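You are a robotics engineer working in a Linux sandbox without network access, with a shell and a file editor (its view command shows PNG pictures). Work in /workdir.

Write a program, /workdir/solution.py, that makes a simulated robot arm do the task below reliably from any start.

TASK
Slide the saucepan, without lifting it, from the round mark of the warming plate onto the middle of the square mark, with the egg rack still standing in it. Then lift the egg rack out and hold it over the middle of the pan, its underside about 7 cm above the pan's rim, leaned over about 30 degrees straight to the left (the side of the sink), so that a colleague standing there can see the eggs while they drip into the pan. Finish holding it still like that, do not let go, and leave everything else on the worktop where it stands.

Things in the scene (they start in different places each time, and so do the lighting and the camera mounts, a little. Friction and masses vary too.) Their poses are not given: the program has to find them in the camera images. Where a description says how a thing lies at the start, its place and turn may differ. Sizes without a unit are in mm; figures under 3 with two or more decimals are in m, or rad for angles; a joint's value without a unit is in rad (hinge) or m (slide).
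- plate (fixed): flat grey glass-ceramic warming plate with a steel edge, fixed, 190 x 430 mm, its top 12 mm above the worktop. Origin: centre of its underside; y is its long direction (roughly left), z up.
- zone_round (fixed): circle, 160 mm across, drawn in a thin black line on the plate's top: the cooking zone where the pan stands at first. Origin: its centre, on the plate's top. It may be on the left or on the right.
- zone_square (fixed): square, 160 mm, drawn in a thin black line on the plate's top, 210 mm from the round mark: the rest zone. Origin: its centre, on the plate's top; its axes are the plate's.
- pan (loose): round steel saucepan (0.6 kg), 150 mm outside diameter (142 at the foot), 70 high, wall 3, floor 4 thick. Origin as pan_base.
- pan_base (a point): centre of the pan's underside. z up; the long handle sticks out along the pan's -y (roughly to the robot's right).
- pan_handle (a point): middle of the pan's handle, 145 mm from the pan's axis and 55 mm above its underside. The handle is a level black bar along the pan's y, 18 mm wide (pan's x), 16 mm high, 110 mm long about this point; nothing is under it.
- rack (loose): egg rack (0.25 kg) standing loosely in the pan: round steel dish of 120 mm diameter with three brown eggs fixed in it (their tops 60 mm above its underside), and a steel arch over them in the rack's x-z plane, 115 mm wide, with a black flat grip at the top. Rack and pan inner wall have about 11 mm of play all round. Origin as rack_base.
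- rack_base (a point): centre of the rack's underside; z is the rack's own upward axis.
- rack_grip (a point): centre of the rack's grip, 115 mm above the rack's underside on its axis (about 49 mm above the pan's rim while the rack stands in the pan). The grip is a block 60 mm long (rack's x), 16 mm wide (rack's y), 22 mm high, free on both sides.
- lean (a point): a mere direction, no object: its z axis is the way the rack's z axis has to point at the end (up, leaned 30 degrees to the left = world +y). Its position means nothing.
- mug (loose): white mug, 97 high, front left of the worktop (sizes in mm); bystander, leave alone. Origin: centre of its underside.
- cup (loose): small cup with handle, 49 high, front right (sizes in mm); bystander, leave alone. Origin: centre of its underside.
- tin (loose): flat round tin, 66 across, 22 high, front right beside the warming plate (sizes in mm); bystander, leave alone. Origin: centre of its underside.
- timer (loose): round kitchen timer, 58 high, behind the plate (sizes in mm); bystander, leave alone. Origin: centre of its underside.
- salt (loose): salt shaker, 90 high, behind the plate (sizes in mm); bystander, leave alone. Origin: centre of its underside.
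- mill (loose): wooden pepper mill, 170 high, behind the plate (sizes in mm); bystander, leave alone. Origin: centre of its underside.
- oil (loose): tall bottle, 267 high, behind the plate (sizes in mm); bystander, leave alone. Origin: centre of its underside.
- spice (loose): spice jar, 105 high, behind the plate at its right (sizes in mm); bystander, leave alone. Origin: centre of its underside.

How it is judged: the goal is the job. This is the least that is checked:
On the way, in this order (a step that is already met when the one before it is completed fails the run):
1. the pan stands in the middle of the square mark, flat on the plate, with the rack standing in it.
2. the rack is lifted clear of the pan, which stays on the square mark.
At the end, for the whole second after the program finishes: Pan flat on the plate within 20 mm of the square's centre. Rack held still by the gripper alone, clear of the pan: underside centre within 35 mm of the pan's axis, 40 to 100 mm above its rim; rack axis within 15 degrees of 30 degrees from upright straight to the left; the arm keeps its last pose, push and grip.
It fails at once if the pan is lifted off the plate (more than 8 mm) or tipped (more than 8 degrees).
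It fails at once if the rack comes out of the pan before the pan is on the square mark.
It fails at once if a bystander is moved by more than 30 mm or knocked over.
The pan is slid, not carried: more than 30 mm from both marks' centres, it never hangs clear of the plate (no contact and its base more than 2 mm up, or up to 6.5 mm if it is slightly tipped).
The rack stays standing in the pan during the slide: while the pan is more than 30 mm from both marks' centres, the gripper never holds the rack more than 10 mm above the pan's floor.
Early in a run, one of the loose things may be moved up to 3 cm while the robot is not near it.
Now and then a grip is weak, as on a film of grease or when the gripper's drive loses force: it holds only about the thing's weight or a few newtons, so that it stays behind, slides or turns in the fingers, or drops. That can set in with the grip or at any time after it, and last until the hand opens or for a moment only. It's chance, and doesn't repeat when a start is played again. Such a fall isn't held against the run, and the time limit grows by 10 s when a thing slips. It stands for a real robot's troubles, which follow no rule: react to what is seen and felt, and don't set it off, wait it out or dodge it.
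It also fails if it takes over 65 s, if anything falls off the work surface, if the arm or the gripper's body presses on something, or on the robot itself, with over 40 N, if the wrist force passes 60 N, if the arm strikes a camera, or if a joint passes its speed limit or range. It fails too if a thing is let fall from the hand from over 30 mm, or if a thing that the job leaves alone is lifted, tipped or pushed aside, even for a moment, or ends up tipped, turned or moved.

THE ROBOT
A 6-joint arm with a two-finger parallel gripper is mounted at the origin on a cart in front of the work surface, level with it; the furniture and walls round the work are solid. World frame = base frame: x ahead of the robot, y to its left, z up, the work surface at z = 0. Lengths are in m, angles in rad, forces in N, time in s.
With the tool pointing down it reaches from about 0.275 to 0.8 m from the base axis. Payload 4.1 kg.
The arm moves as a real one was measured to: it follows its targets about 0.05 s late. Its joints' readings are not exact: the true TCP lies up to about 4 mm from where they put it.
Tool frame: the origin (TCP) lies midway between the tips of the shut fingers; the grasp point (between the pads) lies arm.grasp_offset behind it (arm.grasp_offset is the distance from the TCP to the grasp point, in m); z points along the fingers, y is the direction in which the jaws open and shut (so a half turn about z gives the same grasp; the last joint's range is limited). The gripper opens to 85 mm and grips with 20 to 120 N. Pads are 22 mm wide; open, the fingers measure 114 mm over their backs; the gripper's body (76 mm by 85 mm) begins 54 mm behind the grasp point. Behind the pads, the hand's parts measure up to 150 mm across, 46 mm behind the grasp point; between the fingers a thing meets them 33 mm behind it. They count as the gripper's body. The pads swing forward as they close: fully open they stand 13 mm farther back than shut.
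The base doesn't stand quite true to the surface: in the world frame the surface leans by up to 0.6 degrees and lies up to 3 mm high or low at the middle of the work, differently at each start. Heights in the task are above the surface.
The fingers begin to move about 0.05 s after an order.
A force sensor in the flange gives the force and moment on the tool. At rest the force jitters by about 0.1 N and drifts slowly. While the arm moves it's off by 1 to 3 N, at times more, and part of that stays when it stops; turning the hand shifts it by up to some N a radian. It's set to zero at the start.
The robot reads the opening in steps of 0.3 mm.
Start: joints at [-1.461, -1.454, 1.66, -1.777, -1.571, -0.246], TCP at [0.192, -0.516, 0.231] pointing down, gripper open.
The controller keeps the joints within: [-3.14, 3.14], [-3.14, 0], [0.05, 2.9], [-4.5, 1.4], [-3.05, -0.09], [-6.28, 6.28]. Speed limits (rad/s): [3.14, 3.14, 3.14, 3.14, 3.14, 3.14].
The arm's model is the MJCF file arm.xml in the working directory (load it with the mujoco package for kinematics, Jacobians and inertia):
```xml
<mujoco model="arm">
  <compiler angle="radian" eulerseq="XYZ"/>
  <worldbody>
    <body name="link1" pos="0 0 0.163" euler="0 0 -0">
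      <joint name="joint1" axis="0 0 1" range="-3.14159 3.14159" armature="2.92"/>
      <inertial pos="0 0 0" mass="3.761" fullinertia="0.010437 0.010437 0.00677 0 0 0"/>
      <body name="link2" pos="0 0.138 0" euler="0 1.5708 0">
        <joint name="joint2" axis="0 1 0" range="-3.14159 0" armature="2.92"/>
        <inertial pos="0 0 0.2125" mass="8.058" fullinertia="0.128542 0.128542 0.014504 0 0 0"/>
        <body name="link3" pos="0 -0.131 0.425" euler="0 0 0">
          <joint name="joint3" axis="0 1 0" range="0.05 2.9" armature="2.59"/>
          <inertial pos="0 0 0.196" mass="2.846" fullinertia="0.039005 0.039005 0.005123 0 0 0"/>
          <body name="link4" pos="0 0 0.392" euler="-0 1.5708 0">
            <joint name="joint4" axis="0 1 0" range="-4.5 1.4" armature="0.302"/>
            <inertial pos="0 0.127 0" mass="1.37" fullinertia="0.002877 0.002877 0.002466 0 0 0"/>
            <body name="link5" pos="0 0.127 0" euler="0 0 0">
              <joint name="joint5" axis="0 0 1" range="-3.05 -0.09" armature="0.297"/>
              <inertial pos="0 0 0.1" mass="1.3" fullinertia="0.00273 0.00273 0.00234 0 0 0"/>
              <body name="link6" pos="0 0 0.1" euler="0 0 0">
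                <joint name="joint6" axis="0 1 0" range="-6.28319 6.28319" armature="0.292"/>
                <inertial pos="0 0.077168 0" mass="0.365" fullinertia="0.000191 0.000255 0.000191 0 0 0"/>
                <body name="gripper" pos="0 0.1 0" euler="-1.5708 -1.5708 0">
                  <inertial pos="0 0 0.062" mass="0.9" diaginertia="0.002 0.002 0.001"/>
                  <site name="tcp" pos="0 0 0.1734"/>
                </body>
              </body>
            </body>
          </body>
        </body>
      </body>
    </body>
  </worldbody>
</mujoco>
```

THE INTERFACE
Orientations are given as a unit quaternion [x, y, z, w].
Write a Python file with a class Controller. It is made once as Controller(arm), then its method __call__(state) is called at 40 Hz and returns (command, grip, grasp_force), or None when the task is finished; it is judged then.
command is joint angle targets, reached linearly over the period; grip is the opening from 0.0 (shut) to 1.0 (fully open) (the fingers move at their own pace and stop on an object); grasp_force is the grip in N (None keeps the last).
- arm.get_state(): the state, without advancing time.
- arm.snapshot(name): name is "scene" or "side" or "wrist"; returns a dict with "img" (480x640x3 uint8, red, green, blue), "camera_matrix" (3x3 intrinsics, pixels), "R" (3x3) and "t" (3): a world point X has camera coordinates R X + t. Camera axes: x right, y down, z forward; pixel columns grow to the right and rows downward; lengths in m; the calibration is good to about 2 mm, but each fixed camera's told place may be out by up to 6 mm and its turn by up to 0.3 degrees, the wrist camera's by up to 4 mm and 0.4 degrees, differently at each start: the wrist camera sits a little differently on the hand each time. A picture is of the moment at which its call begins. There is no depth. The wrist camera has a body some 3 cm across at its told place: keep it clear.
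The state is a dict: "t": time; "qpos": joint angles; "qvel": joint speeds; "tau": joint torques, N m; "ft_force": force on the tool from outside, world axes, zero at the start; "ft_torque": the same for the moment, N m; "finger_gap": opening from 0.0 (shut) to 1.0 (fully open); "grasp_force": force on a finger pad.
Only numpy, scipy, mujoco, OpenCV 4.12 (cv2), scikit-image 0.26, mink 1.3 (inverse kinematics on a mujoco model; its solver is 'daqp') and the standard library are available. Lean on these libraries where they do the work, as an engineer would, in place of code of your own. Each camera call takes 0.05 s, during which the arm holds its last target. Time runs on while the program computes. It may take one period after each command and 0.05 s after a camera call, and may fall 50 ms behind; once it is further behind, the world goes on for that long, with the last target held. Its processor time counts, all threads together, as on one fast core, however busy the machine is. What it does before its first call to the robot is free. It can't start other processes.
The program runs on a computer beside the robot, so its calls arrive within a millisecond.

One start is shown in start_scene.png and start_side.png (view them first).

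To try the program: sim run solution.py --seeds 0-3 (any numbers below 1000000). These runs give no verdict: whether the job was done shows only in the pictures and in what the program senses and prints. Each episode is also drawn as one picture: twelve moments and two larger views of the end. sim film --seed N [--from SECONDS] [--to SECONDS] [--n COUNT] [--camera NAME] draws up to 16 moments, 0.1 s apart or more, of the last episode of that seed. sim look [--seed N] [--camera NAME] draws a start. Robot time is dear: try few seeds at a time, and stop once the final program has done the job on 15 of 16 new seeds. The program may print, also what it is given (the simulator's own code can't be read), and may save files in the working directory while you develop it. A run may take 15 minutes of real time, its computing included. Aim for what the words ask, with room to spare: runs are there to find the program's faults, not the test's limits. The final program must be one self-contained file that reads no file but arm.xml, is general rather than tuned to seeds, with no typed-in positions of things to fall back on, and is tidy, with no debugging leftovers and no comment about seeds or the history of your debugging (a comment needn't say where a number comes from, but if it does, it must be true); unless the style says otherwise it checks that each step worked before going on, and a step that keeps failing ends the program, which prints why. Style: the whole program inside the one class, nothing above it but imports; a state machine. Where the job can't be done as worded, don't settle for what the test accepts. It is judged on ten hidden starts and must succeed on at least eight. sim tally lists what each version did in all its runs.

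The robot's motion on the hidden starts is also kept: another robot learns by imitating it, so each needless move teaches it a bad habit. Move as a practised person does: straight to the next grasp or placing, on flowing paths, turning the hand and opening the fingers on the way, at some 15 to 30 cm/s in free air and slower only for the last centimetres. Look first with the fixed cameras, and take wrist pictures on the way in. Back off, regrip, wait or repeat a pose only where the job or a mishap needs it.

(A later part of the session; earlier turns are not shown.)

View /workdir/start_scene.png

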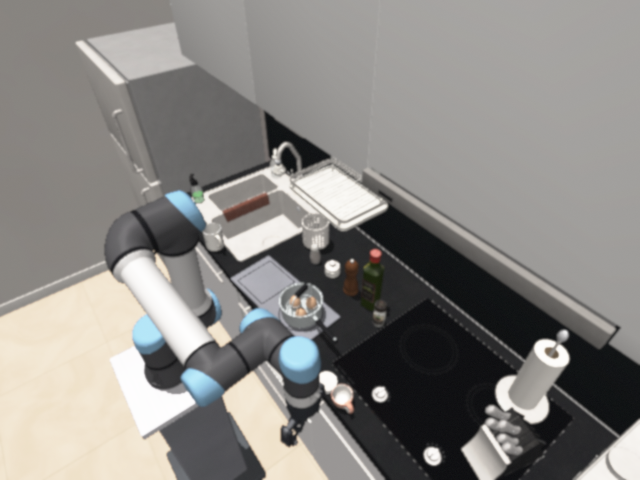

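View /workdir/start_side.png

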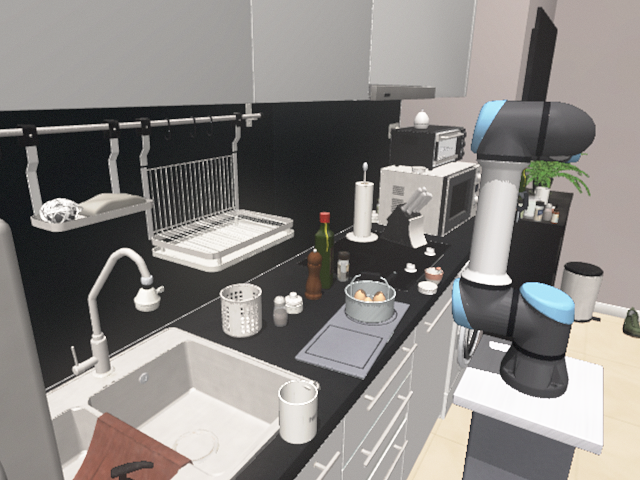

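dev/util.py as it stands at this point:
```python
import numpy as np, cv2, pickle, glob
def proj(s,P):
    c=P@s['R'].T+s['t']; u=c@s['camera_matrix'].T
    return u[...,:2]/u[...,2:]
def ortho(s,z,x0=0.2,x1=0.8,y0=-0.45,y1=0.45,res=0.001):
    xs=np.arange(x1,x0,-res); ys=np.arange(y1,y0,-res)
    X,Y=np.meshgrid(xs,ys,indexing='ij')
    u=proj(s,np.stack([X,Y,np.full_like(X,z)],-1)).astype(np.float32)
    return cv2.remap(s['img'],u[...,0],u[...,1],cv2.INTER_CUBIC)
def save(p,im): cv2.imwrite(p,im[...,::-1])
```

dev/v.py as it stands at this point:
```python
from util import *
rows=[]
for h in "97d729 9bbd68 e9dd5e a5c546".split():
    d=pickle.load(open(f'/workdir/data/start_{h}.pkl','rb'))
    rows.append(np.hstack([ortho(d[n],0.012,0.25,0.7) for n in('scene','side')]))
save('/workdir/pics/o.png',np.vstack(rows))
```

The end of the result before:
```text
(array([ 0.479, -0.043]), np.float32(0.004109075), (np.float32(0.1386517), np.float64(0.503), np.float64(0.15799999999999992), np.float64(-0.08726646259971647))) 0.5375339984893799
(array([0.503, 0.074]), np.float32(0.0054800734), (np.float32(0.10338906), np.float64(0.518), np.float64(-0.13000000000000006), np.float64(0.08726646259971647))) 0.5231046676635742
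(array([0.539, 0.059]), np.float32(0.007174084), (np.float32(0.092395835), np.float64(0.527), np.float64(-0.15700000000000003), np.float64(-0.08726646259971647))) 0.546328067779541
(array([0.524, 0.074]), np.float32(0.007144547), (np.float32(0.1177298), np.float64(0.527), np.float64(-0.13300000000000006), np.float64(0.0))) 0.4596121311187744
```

```bash
cd /workdir; sim run dev/cap1.py --seeds 0-1; sim run dev/cap1.py --seeds 15; cat > dev/v.py <<'E'
from util import *
import sys
for f in glob.glob('/workdir/data/hover_*.pkl'):
    d=pickle.load(open(f,'rb'))
    ims=[v['img'] for v in d['pics'][3:]]
    ims=[ims[i] for i in (0,1,2,3,6,7,8,9,5)]
    save('/workdir/pics/'+f.split('/')[-1][:-4]+'.png',np.vstack([np.hstack(ims[r*3:r*3+3]) for r in range(3)]))
E
cd dev; python v.py; ls ../pics
```

```text
seed 0: ran (7.71 s, 0.11 s of it while the program computed)
  peaks (forces smoothed over 0.04 s; joint_speed as a share of its limit): {'wrist_N': 4.78, 'joint_speed': 0.75}
  printed:
    [ 0.19159031 -0.51552844  0.23129953] [[ 0.348 -0.937 -0.   ]
     [-0.937 -0.348  0.   ]
     [-0.     0.    -1.   ]]
    [ 0.479 -0.043] (np.float32(0.1386517), np.float64(0.503), np.float64(0.15799999999999992), np.float64(-0.08726646259971647))
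    97d729
seed 1: ran (7.72 s, 0.12 s of it while the program computed)
  peaks (forces smoothed over 0.04 s; joint_speed as a share of its limit): {'wrist_N': 5.88, 'joint_speed': 0.76}
  printed:
    [ 0.19159078 -0.51553266  0.23130534] [[ 0.348 -0.937 -0.   ]
     [-0.937 -0.348  0.   ]
     [-0.     0.    -1.   ]]
    [0.503 0.074] (np.float32(0.10338906), np.float64(0.518), np.float64(-0.13000000000000006), np.float64(0.08726646259971647))
    9bbd68
seed 0 drawn, picture: /workdir/pics/film_6_0.png
seed 1 drawn, picture: /workdir/pics/film_6_1.png
2 run
seed 15: ran (7.81 s, 0.21 s of it while the program computed)
  peaks (forces smoothed over 0.04 s; joint_speed as a share of its limit): {'wrist_N': 5.07, 'joint_speed': 0.74}
  printed:
    [ 0.19159078 -0.51553266  0.23130534] [[ 0.348 -0.937 -0.   ]
     [-0.937 -0.348  0.   ]
     [-0.     0.    -1.   ]]
    [ 0.563 -0.103] (np.float32(0.12556313), np.float64(0.545), np.float64(0.11299999999999999), np.float64(0.08726646259971647))
    3b702e
seed 15 drawn, picture: /workdir/pics/film_7_15.png
1 run
film_6_0.png
film_6_1.png
film_7_15.png
hover_3b702e.png
hover_97d729.png
hover_9bbd68.png
look_1.png
look_2.png
look_3.png
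m0.png
m1.png
o.png
```

View /workdir/pics/hover_3b702e.png

View /workdir/pics/hover_9bbd68.png

View /workdir/pics/film_7_15.png

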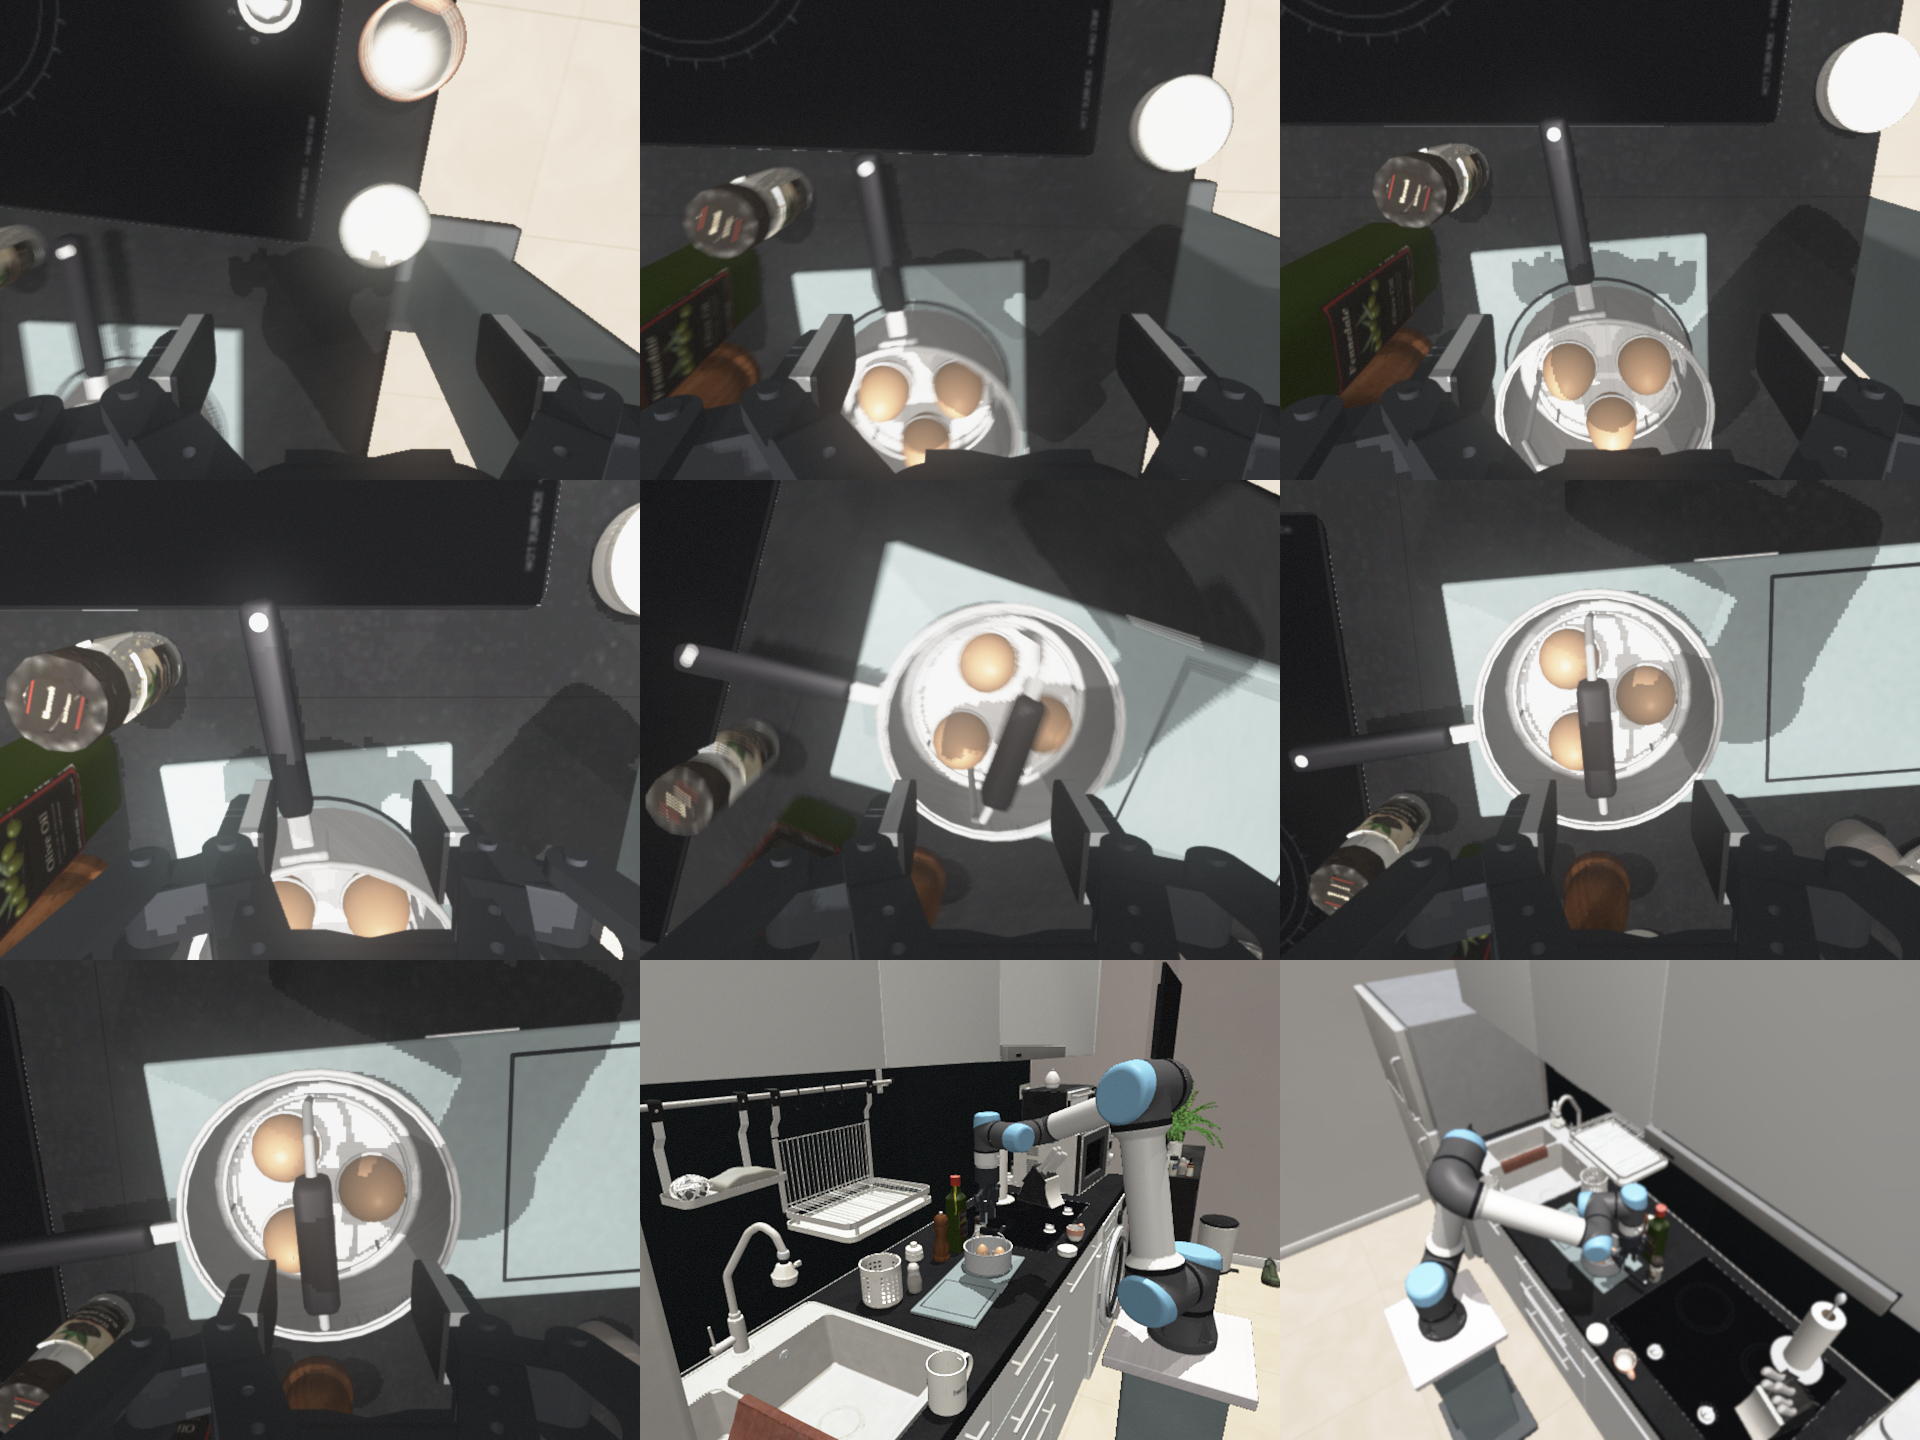

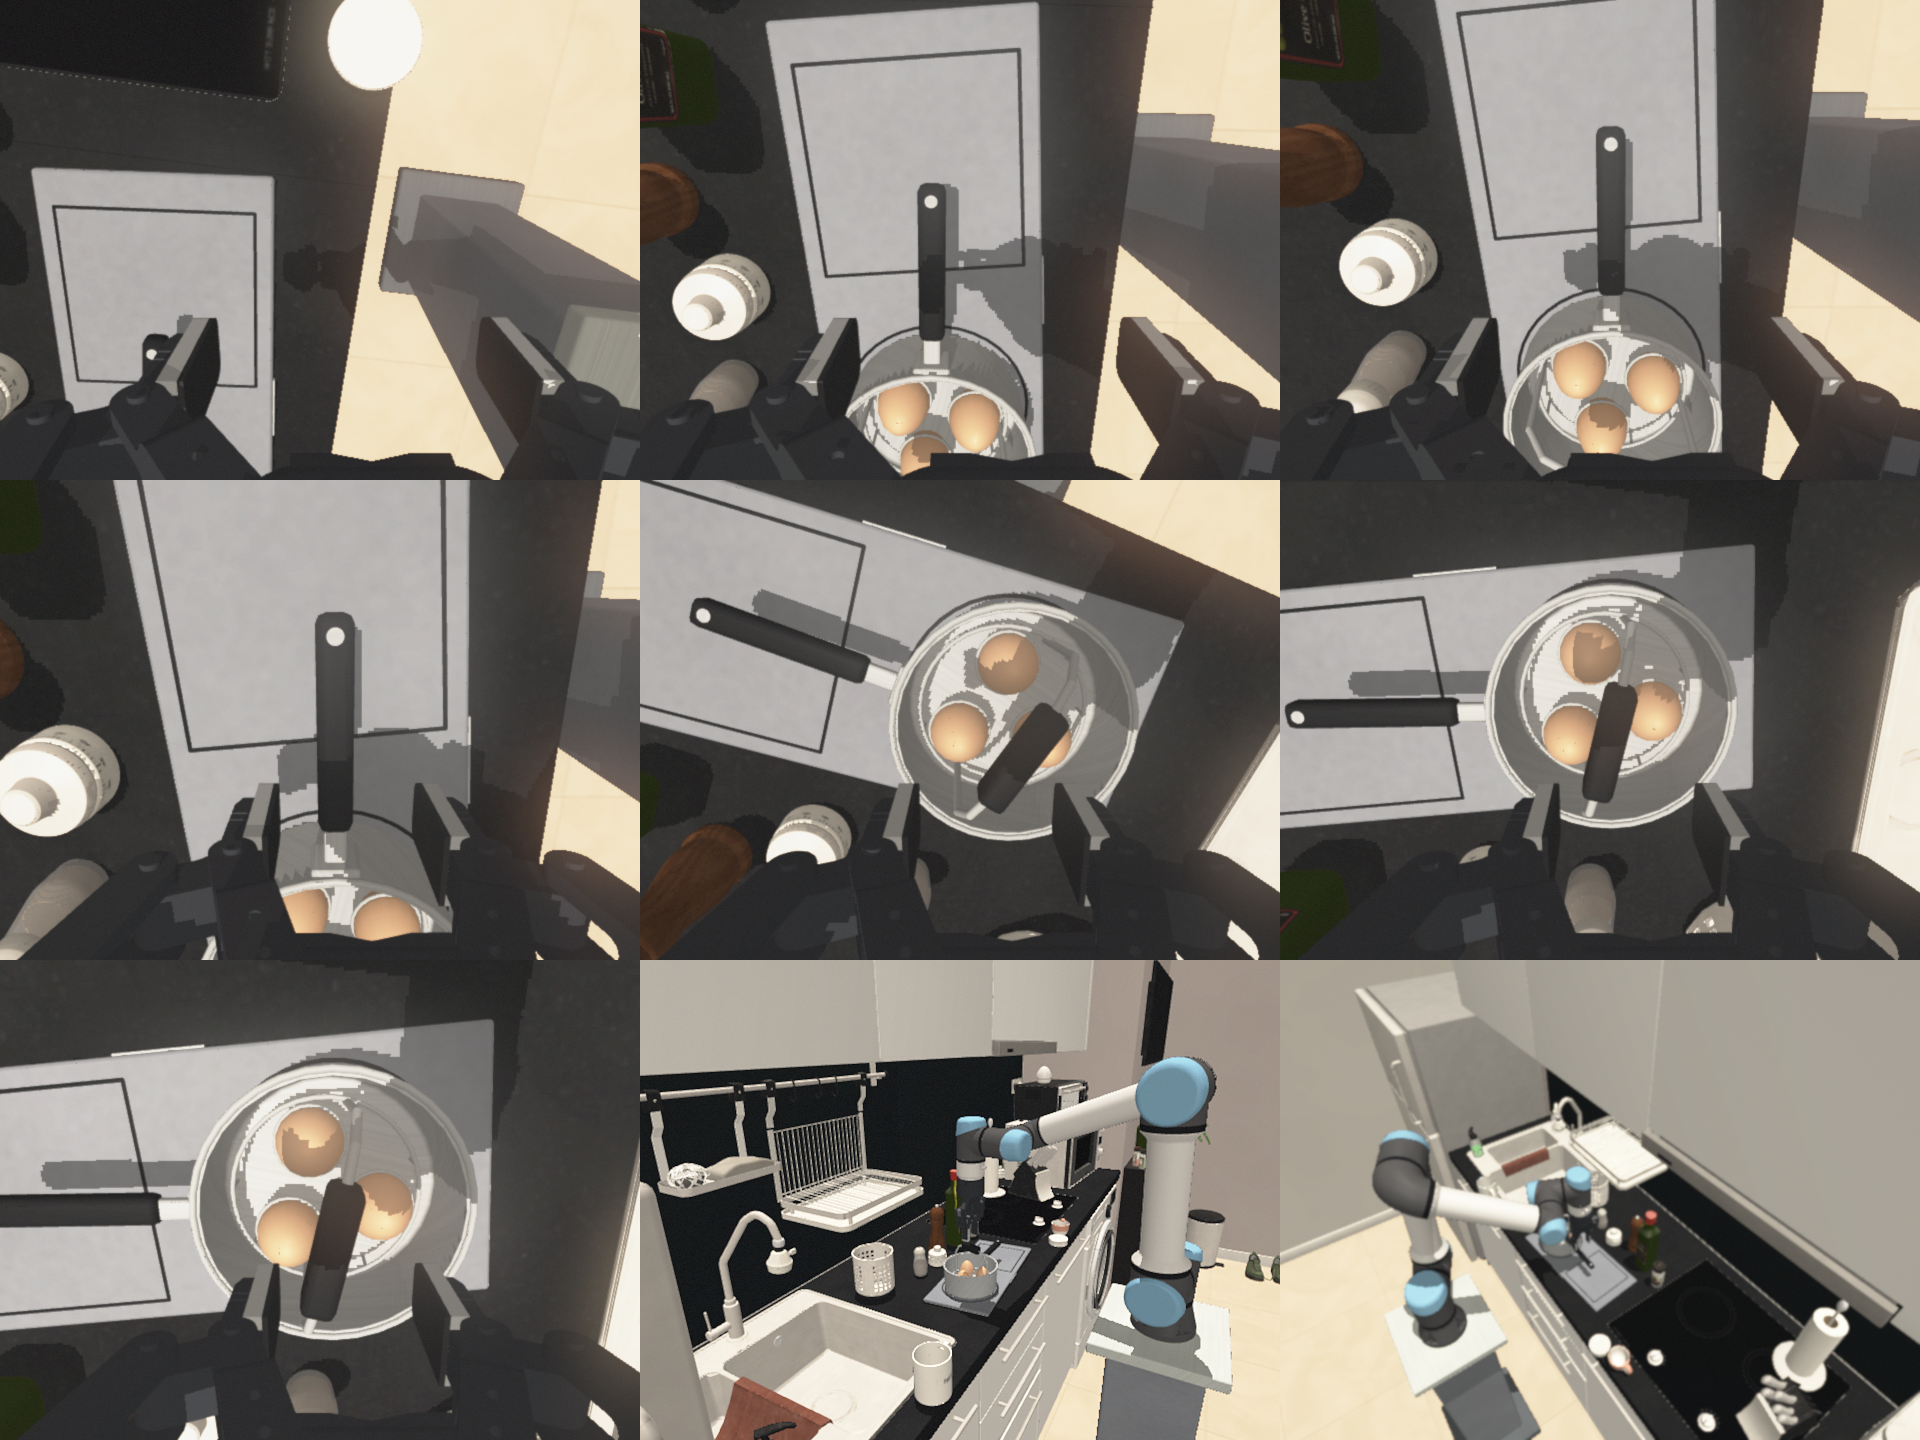

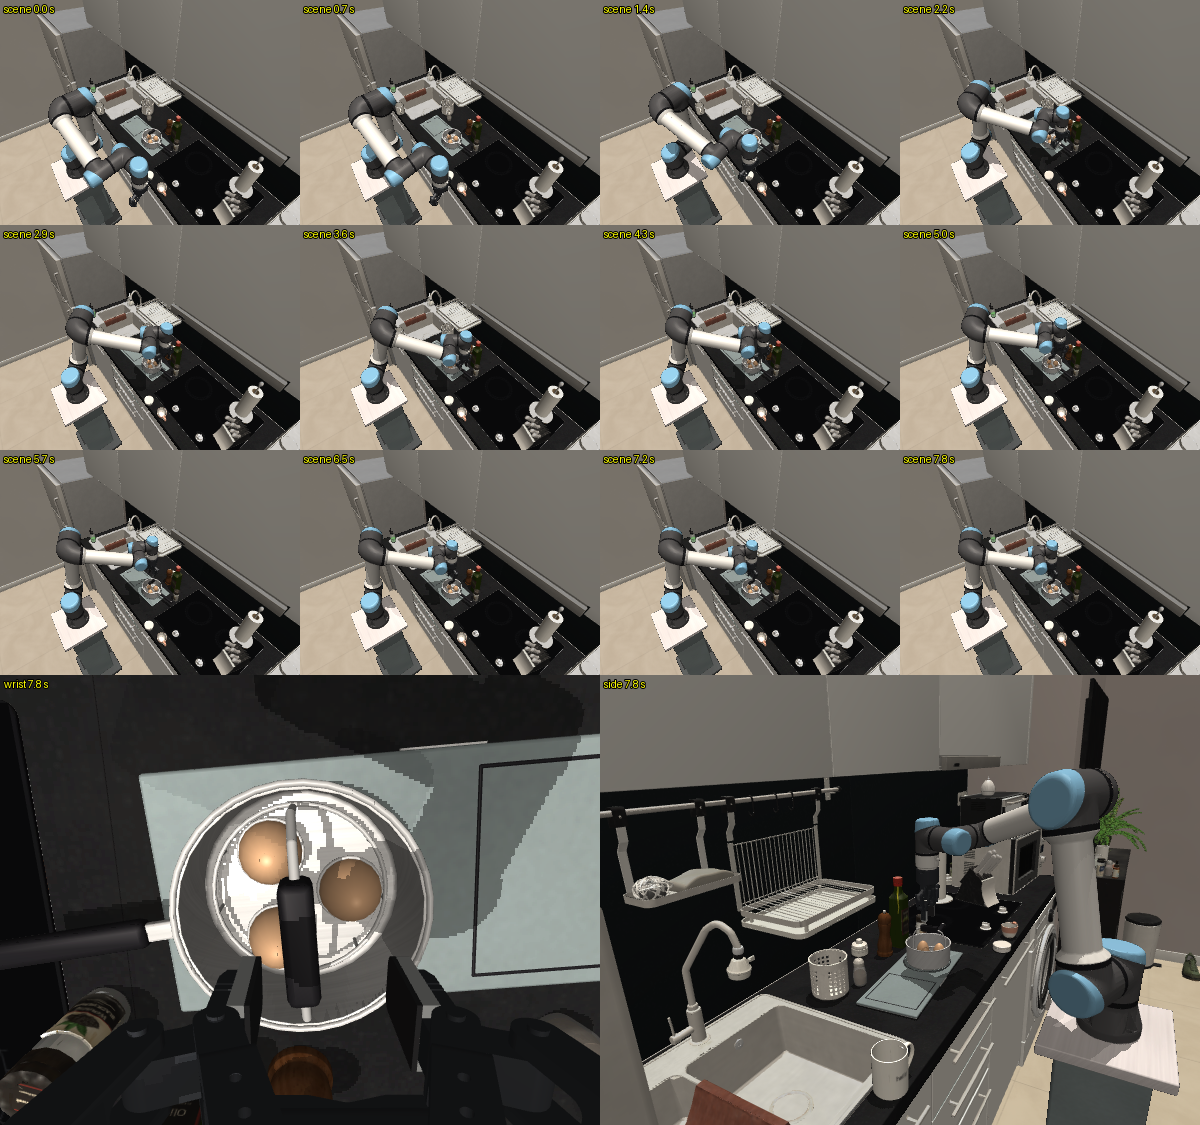

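```bash
cd /workdir/dev; python -c "import matplotlib; print(matplotlib.__version__)"; cat >> util.py <<'E'
import mujoco
_m=mujoco.MjModel.from_xml_path('/workdir/arm.xml'); _d=mujoco.MjData(_m)
def fk(q):
    _d.qpos[:]=q; mujoco.mj_kinematics(_m,_d); return _d.site_xpos[0].copy(), _d.site_xmat[0].reshape(3,3).copy()
np.set_printoptions(precision=4,suppress=True,linewidth=200)
E
cat > v2.py <<'E'
from util import *
d=pickle.load(open('/workdir/data/hover_9bbd68.pkl','rb'))
for v in d['pics']:
    if v['name']=='wrist':
        p,R=fk(v['state']['qpos']); c=-v['R'].T@v['t']
        print(round(v['state']['t'],3),p,R.T@(c-p),(v['R']@R).ravel())
last=None
for s,r in d['log'][30:130]:
    p,_=fk(s['qpos']); pc,_=fk(r[0])
    v=0 if last is None else np.linalg.norm(p-last[0])/(s['t']-last[1]); last=p,s['t']
    print(round(s['t'],3),p,pc-p,round(v,3),s['qvel'][0].round(2),s['ft_force'].round(1),s['ft_torque'].round(2),round(s['finger_gap'],3))
E
python v2.py
cat > v3.py <<'E'
from util import *
out=[]
for h,c in (('9bbd68',(.503,.074)),('3b702e',(.563,-.103)),('97d729',(.479,-.043))):
    d=pickle.load(open(f'/workdir/data/hover_{h}.pkl','rb'));P=d['pics']
    row=[ortho(P[i],z,c[0]-.1,c[0]+.1,c[1]-y0,c[1]+y1,.0005)[:400] for i,z,y0,y1 in((5,.075,.21,.09),(10,.082,.21,.09),(10,.13,.06,.06),(10,.045,.07,.07))]
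    out.append(np.hstack(row)[:,:1720])
save('/workdir/pics/o.png',np.vstack(out))
E
python v3.py
```

View /workdir/pics/o.png

```text
0.1 [ 0.1916 -0.5155  0.2313] [ 0.0716 -0.0129 -0.1432] [-0.0011  1.      0.0004 -0.9591 -0.001  -0.2832 -0.2832 -0.0007  0.9591]
1.8 [ 0.388  -0.2353  0.2116] [ 0.0716 -0.0129 -0.1432] [-0.0011  1.      0.0004 -0.9591 -0.001  -0.2831 -0.2831 -0.0007  0.9591]
2.375 [ 0.4777 -0.1071  0.2025] [ 0.0716 -0.0129 -0.1432] [-0.0011  1.      0.0004 -0.9591 -0.001  -0.2831 -0.2831 -0.0007  0.9591]
2.975 [ 0.503 -0.071  0.2  ] [ 0.0716 -0.0129 -0.1432] [-0.0011  1.      0.0004 -0.9591 -0.001  -0.2832 -0.2832 -0.0007  0.9591]
3.625 [ 0.5027 -0.0709  0.1299] [ 0.0716 -0.0129 -0.1432] [-0.0011  1.      0.0004 -0.9591 -0.001  -0.2831 -0.2831 -0.0007  0.9591]
5.325 [0.503  0.0456 0.2   ] [ 0.0716 -0.0129 -0.1432] [-0.0011  1.      0.0004 -0.9591 -0.001  -0.2832 -0.2832 -0.0007  0.9591]
5.825 [0.503 0.074 0.2  ] [ 0.0716 -0.0129 -0.1432] [-0.0011  1.      0.0004 -0.9591 -0.001  -0.2832 -0.2832 -0.0007  0.9591]
6.275 [0.5027 0.074  0.1651] [ 0.0716 -0.0129 -0.1432] [-0.0011  1.      0.0004 -0.9591 -0.001  -0.2832 -0.2832 -0.0007  0.9591]
1.025 [ 0.2316 -0.4584  0.2272] [ 0.01    0.0142 -0.0009] 0 0.36 [-0.9 -0.7  0. ] [-0.07  0.05 -0.01] 1.001
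1.05 [ 0.2352 -0.4532  0.2269] [ 0.0104  0.0148 -0.001 ] 0.252 0.38 [-1.1 -0.9  0.6] [-0.07  0.05  0.01] 1.001
1.075 [ 0.239  -0.4479  0.2265] [ 0.0107  0.0153 -0.001 ] 0.263 0.4 [-1.1  0.   0.4] [-0.06  0.04 -0.  ] 1.001
1.1 [ 0.2429 -0.4423  0.2261] [ 0.0111  0.0159 -0.0011] 0.273 0.43 [-1.3 -0.6 -0.1] [-0.05  0.04 -0.02] 1.001
1.125 [ 0.247  -0.4365  0.2257] [ 0.0115  0.0164 -0.0011] 0.283 0.45 [-0.6 -0.5 -0.2] [-0.06  0.04  0.  ] 1.001
1.15 [ 0.2512 -0.4305  0.2253] [ 0.0118  0.0169 -0.0011] 0.293 0.47 [-1.3 -0.9 -1.1] [-0.06  0.05 -0.01] 1.001
1.175 [ 0.2555 -0.4243  0.2248] [ 0.0121  0.0174 -0.0012] 0.302 0.49 [-1.5 -0.4 -0.9] [-0.05  0.04  0.  ] 1.001
1.2 [ 0.2599 -0.418   0.2244] [ 0.0125  0.0178 -0.0012] 0.311 0.52 [-0.6 -0.5 -0.3] [-0.05  0.06 -0.  ] 1.001
1.225 [ 0.2645 -0.4114  0.2239] [ 0.0128  0.0183 -0.0013] 0.32 0.54 [-1.2 -0.5  0.2] [-0.05  0.05 -0.  ] 1.001
1.25 [ 0.2692 -0.4047  0.2235] [ 0.013   0.0187 -0.0013] 0.328 0.57 [-0.5 -0.6  0.4] [-0.05  0.04 -0.01] 1.001
1.275 [ 0.2741 -0.3979  0.223 ] [ 0.0133  0.019  -0.0013] 0.336 0.59 [-0.2  0.1  0.6] [-0.04  0.03  0.  ] 1.001
1.3 [ 0.279  -0.3908  0.2225] [ 0.0135  0.0194 -0.0014] 0.343 0.61 [-1.  -0.5  1.2] [-0.05  0.04 -0.01] 1.001
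1.325 [ 0.284  -0.3837  0.222 ] [ 0.0138  0.0197 -0.0014] 0.351 0.63 [-0.3 -0.2  0.4] [-0.03  0.04 -0.02] 1.001
1.35 [ 0.2891 -0.3764  0.2215] [ 0.014   0.02   -0.0014] 0.357 0.66 [-0.7 -0.6  0.3] [-0.02  0.03 -0.02] 1.001
1.375 [ 0.2943 -0.369   0.221 ] [ 0.0142  0.0203 -0.0014] 0.363 0.68 [-0.   0.2  0.4] [-0.04  0.03  0.  ] 1.001
1.4 [ 0.2996 -0.3615  0.2205] [ 0.0143  0.0205 -0.0015] 0.368 0.7 [ 0.  -0.3 -0.3] [-0.04  0.03 -0.  ] 1.001
1.425 [ 0.3049 -0.3538  0.2199] [ 0.0145  0.0207 -0.0015] 0.373 0.72 [ 0.9  0.3 -0.5] [-0.03  0.02 -0.01] 1.001
1.45 [ 0.3103 -0.3461  0.2194] [ 0.0146  0.0209 -0.0015] 0.377 0.74 [ 0.5  0.4 -0.5] [-0.03  0.02 -0.  ] 1.001
1.475 [ 0.3158 -0.3383  0.2188] [ 0.0147  0.0211 -0.0015] 0.381 0.76 [0.1 0.4 0.4] [-0.03  0.02 -0.  ] 1.001
1.5 [ 0.3213 -0.3305  0.2183] [ 0.0148  0.0212 -0.0015] 0.384 0.77 [-0.6 -0.5 -0.4] [-0.02  0.02 -0.01] 1.001
1.525 [ 0.3268 -0.3226  0.2177] [ 0.0149  0.0213 -0.0015] 0.387 0.79 [-0.3 -0.3  0.3] [-0.01  0.02 -0.01] 1.001
1.55 [ 0.3324 -0.3146  0.2172] [ 0.0149  0.0213 -0.0015] 0.389 0.8 [-0.6  0.2  0.1] [-0.01  0.02 -0.01] 1.001
1.575 [ 0.338  -0.3066  0.2166] [ 0.0149  0.0214 -0.0015] 0.391 0.81 [-0.8  0.5 -0.9] [-0.01  0.01  0.  ] 1.001
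1.6 [ 0.3436 -0.2986  0.2161] [ 0.0149  0.0214 -0.0015] 0.392 0.83 [-1.3  0.8 -1. ] [-0.01  0.01 -0.01] 1.001
1.625 [ 0.3492 -0.2906  0.2155] [ 0.0149  0.0213 -0.0015] 0.392 0.83 [-1.1  0.3 -0.5] [ 0.01  0.02 -0.01] 1.001
1.65 [ 0.3548 -0.2826  0.2149] [ 0.0148  0.0212 -0.0015] 0.392 0.84 [-1.2  0.9 -0.4] [ 0.01  0.   -0.01] 1.001
1.675 [ 0.3604 -0.2746  0.2144] [ 0.0148  0.0211 -0.0015] 0.391 0.85 [-1.6  0.3  0.1] [0. 0. 0.] 1.001
1.7 [ 0.366  -0.2666  0.2138] [ 0.0147  0.021  -0.0015] 0.39 0.85 [-1.4 -0.8 -0.4] [ 0.01  0.   -0.01] 1.001
1.725 [ 0.3716 -0.2587  0.2133] [ 0.0145  0.0209 -0.0016] 0.387 0.85 [-1.3 -0.4 -0.1] [ 0.    0.01 -0.01] 1.001
1.75 [ 0.3771 -0.2508  0.2128] [ 0.0144  0.0207 -0.0016] 0.386 0.85 [-1.   0.  -0.6] [ 0.02 -0.   -0.01] 1.001
1.775 [ 0.3826 -0.243   0.2122] [ 0.0143  0.0204 -0.0015] 0.383 0.85 [-1.3  0.3 -0.1] [ 0.01 -0.01 -0.01] 1.001
1.8 [ 0.388  -0.2353  0.2116] [ 0.0141  0.0202 -0.0014] 0.379 0.85 [-1.2  0.4  0.8] [ 0.02 -0.01 -0.02] 1.001
1.875 [ 0.3973 -0.2215  0.2107] [ 0.0099  0.0138 -0.0011] 0.222 0.27 [-4.4 -5.4  1.2] [-0.7   0.53 -0.01] 1.001
1.9 [ 0.4    -0.2181  0.2104] [ 0.0124  0.0176 -0.0013] 0.175 0.56 [-3.3 -4.9  0.6] [-0.61  0.41  0.  ] 1.001
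1.925 [ 0.4041 -0.2123  0.21  ] [ 0.0132  0.019  -0.0013] 0.283 0.72 [-1.3 -2.4  0.5] [-0.27  0.17  0.  ] 1.001
1.95 [ 0.4089 -0.2055  0.2095] [ 0.0133  0.0192 -0.0013] 0.333 0.77 [-0.2 -0.4 -0.5] [-0.08  0.06 -0.01] 1.001
1.975 [ 0.4139 -0.1984  0.209 ] [ 0.0131  0.0189 -0.0013] 0.348 0.78 [-0.8 -0.1  0.2] [-0.   -0.   -0.01] 1.001
2.0 [ 0.4188 -0.1913  0.2085] [ 0.0128  0.0184 -0.0013] 0.348 0.78 [-0.5 -0.  -0.4] [ 0.03 -0.03 -0.  ] 1.001
2.025 [ 0.4237 -0.1843  0.208 ] [ 0.0124  0.0179 -0.0013] 0.342 0.76 [-0.6 -0.1 -0.3] [ 0.04 -0.03 -0.  ] 1.001
2.05 [ 0.4285 -0.1775  0.2075] [ 0.0121  0.0173 -0.0013] 0.334 0.74 [-0.5  0.1  0.1] [ 0.05 -0.03 -0.01] 1.001
2.075 [ 0.4331 -0.1708  0.2071] [ 0.0117  0.0168 -0.0012] 0.325 0.72 [ 0.1  0.2 -0.2] [ 0.06 -0.04 -0.01] 1.001
2.1 [ 0.4376 -0.1643  0.2066] [ 0.0114  0.0162 -0.0012] 0.316 0.69 [-0.5  0.2  0. ] [ 0.05 -0.04 -0.02] 1.001
2.125 [ 0.442  -0.1581  0.2062] [ 0.011   0.0157 -0.0012] 0.306 0.67 [-1.   0.9  0.1] [ 0.05 -0.03 -0.02] 1.001
2.15 [ 0.4463 -0.152   0.2057] [ 0.0106  0.0151 -0.0011] 0.297 0.64 [-0.4  1.1 -0.4] [ 0.06 -0.04 -0.02] 1.001
2.175 [ 0.4504 -0.1461  0.2053] [ 0.0102  0.0146 -0.0011] 0.287 0.62 [ 0.5  1.1 -0.2] [ 0.07 -0.04 -0.01] 1.001
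2.2 [ 0.4543 -0.1405  0.2049] [ 0.0098  0.014  -0.001 ] 0.277 0.59 [ 0.2  0.5 -0.8] [ 0.06 -0.04 -0.01] 1.001
2.225 [ 0.4581 -0.135   0.2045] [ 0.0094  0.0134 -0.001 ] 0.266 0.57 [ 0.9  0.9 -0.1] [ 0.05 -0.03 -0.01] 1.001
2.25 [ 0.4618 -0.1298  0.2042] [ 0.009   0.0128 -0.0009] 0.256 0.54 [ 0.5  0.5 -0.5] [ 0.06 -0.05 -0.02] 1.001
2.275 [ 0.4653 -0.1248  0.2038] [ 0.0086  0.0122 -0.0009] 0.245 0.52 [0.2 0.2 0.7] [ 0.06 -0.03 -0.02] 1.001
2.3 [ 0.4686 -0.12    0.2035] [ 0.0081  0.0115 -0.0008] 0.234 0.48 [0.2 0.4 0.1] [ 0.05 -0.05 -0.02] 1.001
2.325 [ 0.4718 -0.1155  0.2031] [ 0.0077  0.0109 -0.0008] 0.223 0.46 [-0.3  0.   0.2] [ 0.07 -0.04 -0.01] 1.001
2.35 [ 0.4748 -0.1111  0.2028] [ 0.0072  0.0103 -0.0007] 0.211 0.43 [-0.3  0.3  0.2] [ 0.06 -0.05 -0.01] 1.001
2.375 [ 0.4777 -0.1071  0.2025] [ 0.0068  0.0097 -0.0007] 0.2 0.41 [-0.5  0.5  0.4] [ 0.06 -0.05 -0.01] 1.001
2.45 [ 0.4823 -0.1003  0.202 ] [ 0.0044  0.0061 -0.0004] 0.11 0.12 [-2.7 -3.   0.3] [-0.3   0.23 -0.01] 1.001
2.475 [ 0.4835 -0.0987  0.2019] [ 0.0053  0.0075 -0.0004] 0.08 0.23 [-2.2 -2.5 -0.3] [-0.25  0.18 -0.02] 1.001
2.5 [ 0.4853 -0.0961  0.2017] [ 0.0054  0.0077 -0.0005] 0.125 0.28 [-1.2 -0.8 -0.1] [-0.07  0.04 -0.01] 1.001
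2.525 [ 0.4874 -0.0933  0.2015] [ 0.0051  0.0073 -0.0005] 0.141 0.29 [-1.   0.   0.5] [ 0.01 -0.02 -0.01] 1.001
2.55 [ 0.4894 -0.0904  0.2014] [ 0.0047  0.0067 -0.0005] 0.14 0.28 [-0.6  0.1 -0.3] [ 0.05 -0.05 -0.01] 1.001
2.575 [ 0.4913 -0.0877  0.2012] [ 0.0043  0.0061 -0.0004] 0.131 0.26 [-0.6  0.6 -0.2] [ 0.05 -0.05 -0.01] 1.001
2.6 [ 0.493  -0.0852  0.201 ] [ 0.0038  0.0055 -0.0004] 0.121 0.23 [-0.9  0.3 -0.1] [ 0.06 -0.05 -0.01] 1.001
2.625 [ 0.4946 -0.083   0.2009] [ 0.0034  0.0049 -0.0003] 0.11 0.22 [-0.7  0.4  0.4] [ 0.07 -0.05 -0.01] 1.001
2.65 [ 0.496  -0.081   0.2007] [ 0.003   0.0043 -0.0003] 0.099 0.19 [-0.5  0.2  0.5] [ 0.05 -0.06 -0.01] 1.001
2.675 [ 0.4972 -0.0792  0.2006] [ 0.0026  0.0037 -0.0003] 0.088 0.16 [-0.3 -0.1  0.2] [ 0.07 -0.05 -0.01] 1.001
2.7 [ 0.4983 -0.0776  0.2004] [ 0.0023  0.0032 -0.0002] 0.077 0.14 [-0.8 -0.2  0.3] [ 0.06 -0.04 -0.01] 1.001
2.725 [ 0.4993 -0.0762  0.2003] [ 0.0019  0.0027 -0.0002] 0.067 0.13 [-0.8 -0.6 -0.2] [ 0.06 -0.04 -0.01] 1.001
2.75 [ 0.5001 -0.075   0.2003] [ 0.0016  0.0022 -0.0002] 0.058 0.11 [-0.5 -0.3  0.2] [ 0.06 -0.04 -0.  ] 1.001
2.775 [ 0.5008 -0.074   0.2002] [ 0.0013  0.0018 -0.0002] 0.049 0.09 [-1.1 -0.1  0.3] [ 0.04 -0.03 -0.02] 1.001
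2.8 [ 0.5014 -0.0732  0.2002] [ 0.001   0.0014 -0.0001] 0.04 0.07 [-0.9 -0.   0.1] [ 0.05 -0.03 -0.01] 1.001
2.825 [ 0.5019 -0.0725  0.2001] [ 0.0008  0.0011 -0.0001] 0.033 0.06 [-0.6 -0.1  0. ] [ 0.04 -0.03 -0.02] 1.001
2.85 [ 0.5023 -0.072   0.2001] [ 0.0006  0.0008 -0.    ] 0.026 0.04 [-0.6 -0.2  0.2] [ 0.04 -0.03 -0.02] 1.001
2.875 [ 0.5025 -0.0716  0.2   ] [ 0.0004  0.0005 -0.    ] 0.02 0.03 [-0.8 -0.  -0. ] [ 0.04 -0.03 -0.01] 1.001
2.9 [ 0.5027 -0.0713  0.2   ] [0.0002 0.0003 0.    ] 0.014 0.02 [-1.1 -0.2 -0.2] [ 0.03 -0.03 -0.01] 1.001
2.925 [ 0.5029 -0.0711  0.2   ] [0.0001 0.0001 0.    ] 0.009 0.02 [-1.2 -0.3  0.1] [ 0.02 -0.03 -0.01] 1.001
2.95 [ 0.503 -0.071  0.2  ] [0. 0. 0.] 0.006 0.01 [-1.2 -0.4 -0.1] [ 0.02 -0.01 -0.02] 1.001
2.975 [ 0.503 -0.071  0.2  ] [ 0. -0. -0.] 0.003 0.0 [-1.4 -0.4 -0.1] [ 0.01 -0.01 -0.02] 1.001
3.05 [ 0.503 -0.071  0.2  ] [-0.     -0.     -0.0003] 0.0 -0.0 [-1.2 -0.5  0.1] [ 0.    0.01 -0.02] 1.001
3.075 [ 0.503 -0.071  0.2  ] [-0.     -0.     -0.0011] 0.001 0.0 [-1.4 -0.5  0.4] [-0.01  0.   -0.02] 1.001
3.1 [ 0.503  -0.071   0.1998] [-0.      0.     -0.0023] 0.006 0.0 [-1.4 -0.4  0.6] [-0.01 -0.   -0.02] 0.972
3.125 [ 0.5031 -0.071   0.1994] [-0.0001  0.     -0.0039] 0.018 -0.0 [-1.2 -0.5  1.2] [-0.   -0.01 -0.01] 0.934
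3.15 [ 0.5031 -0.071   0.1984] [-0.0001  0.     -0.0057] 0.039 -0.0 [-0.8 -0.2  1.4] [ 0.01  0.   -0.02] 0.895
3.175 [ 0.5032 -0.0711  0.1969] [-0.0002  0.0001 -0.0076] 0.059 -0.0 [-0.8 -0.6  1.7] [-0.   -0.   -0.01] 0.857
3.2 [ 0.5033 -0.0711  0.1948] [-0.0003  0.0001 -0.0095] 0.087 -0.0 [-0.3 -0.3  1.4] [ 0.01  0.   -0.02] 0.818
3.225 [ 0.5033 -0.0711  0.1918] [-0.0003  0.0001 -0.0111] 0.117 0.0 [-0.3 -0.2  1.1] [-0.    0.01 -0.  ] 0.776
3.25 [ 0.5033 -0.0711  0.1883] [-0.0003  0.0001 -0.0126] 0.142 0.0 [-0.3  0.2  0.8] [0.   0.01 0.01] 0.734
3.275 [ 0.5033 -0.0711  0.1841] [-0.0003  0.0001 -0.0137] 0.167 -0.0 [-0.4 -0.1  0.9] [-0.    0.01 -0.01] 0.692
3.3 [ 0.5033 -0.0711  0.1794] [-0.0003  0.0001 -0.0144] 0.188 0.0 [-1.3 -0.3  0.8] [ 0.01 -0.01 -0.01] 0.647
3.325 [ 0.5033 -0.0711  0.1743] [-0.0003  0.0001 -0.0148] 0.205 0.0 [-1.1  0.1  0.5] [ 0.    0.01 -0.  ] 0.605
3.35 [ 0.5032 -0.0711  0.1689] [-0.0002  0.0001 -0.0147] 0.215 0.01 [-1.6 -1.1  0.1] [ 0.01 -0.   -0.01] 0.564
3.375 [ 0.5031 -0.071   0.1634] [-0.0001  0.     -0.0142] 0.22 0.0 [-1.1 -0.5 -0.2] [-0.    0.01 -0.  ] 0.554
3.4 [ 0.5031 -0.071   0.158 ] [-0.0001  0.     -0.0133] 0.218 -0.0 [-0.7 -0.8  0.2] [-0.    0.01 -0.  ] 0.551
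3.425 [ 0.503  -0.071   0.1527] [ 0.     -0.     -0.0121] 0.211 0.0 [-0.2  0.2 -0.4] [ 0.01  0.   -0.02] 0.551
3.45 [ 0.5029 -0.071   0.1478] [ 0.0001 -0.     -0.0105] 0.197 -0.0 [-1.   0.  -0.2] [-0.   -0.01 -0.01] 0.551
3.475 [ 0.5028 -0.0709  0.1433] [ 0.0002 -0.0001 -0.0088] 0.179 0.0 [-0.4 -0.1 -1. ] [-0.   -0.01 -0.01] 0.551
3.5 [ 0.5028 -0.0709  0.1394] [ 0.0002 -0.0001 -0.0069] 0.156 -0.0 [-1.  -0.  -1.7] [ 0.01 -0.   -0.01] 0.551
3.525 [ 0.5027 -0.0709  0.1361] [ 0.0003 -0.0001 -0.005 ] 0.131 -0.0 [-1.4 -0.2 -1.4] [-0.   -0.02  0.01] 0.551
3.55 [ 0.5027 -0.0709  0.1336] [ 0.0003 -0.0001 -0.0032] 0.103 -0.0 [-0.7  0.1 -1.6] [ 0.01  0.   -0.01] 0.551
3.575 [ 0.5027 -0.0709  0.1317] [ 0.0003 -0.0001 -0.0016] 0.074 -0.0 [-0.7 -0.4 -1.3] [-0.01 -0.   -0.  ] 0.551
3.6 [ 0.5027 -0.0709  0.1305] [ 0.0003 -0.0001 -0.0005] 0.046 0.0 [-0.7 -0.4 -1.5] [0. 0. 0.] 0.551
3.625 [ 0.5027 -0.0709  0.1299] [ 0.0003 -0.0001  0.0001] 0.025 0.0 [-0.6 -0.5 -1. ] [-0.01 -0.02 -0.01] 0.551
3.8 [ 0.503 -0.071  0.13 ] [0.     0.0001 0.0004] 0.002 -0.0 [-0.7 -0.2 -0.3] [ 0.01 -0.   -0.02] 0.551
Traceback (most recent call last):
  File "<string>", line 1, in <module>
    import matplotlib; print(matplotlib.__version__)
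    ^^^^^^^^^^^^^^^^^
ModuleNotFoundError: No module named 'matplotlib'
```

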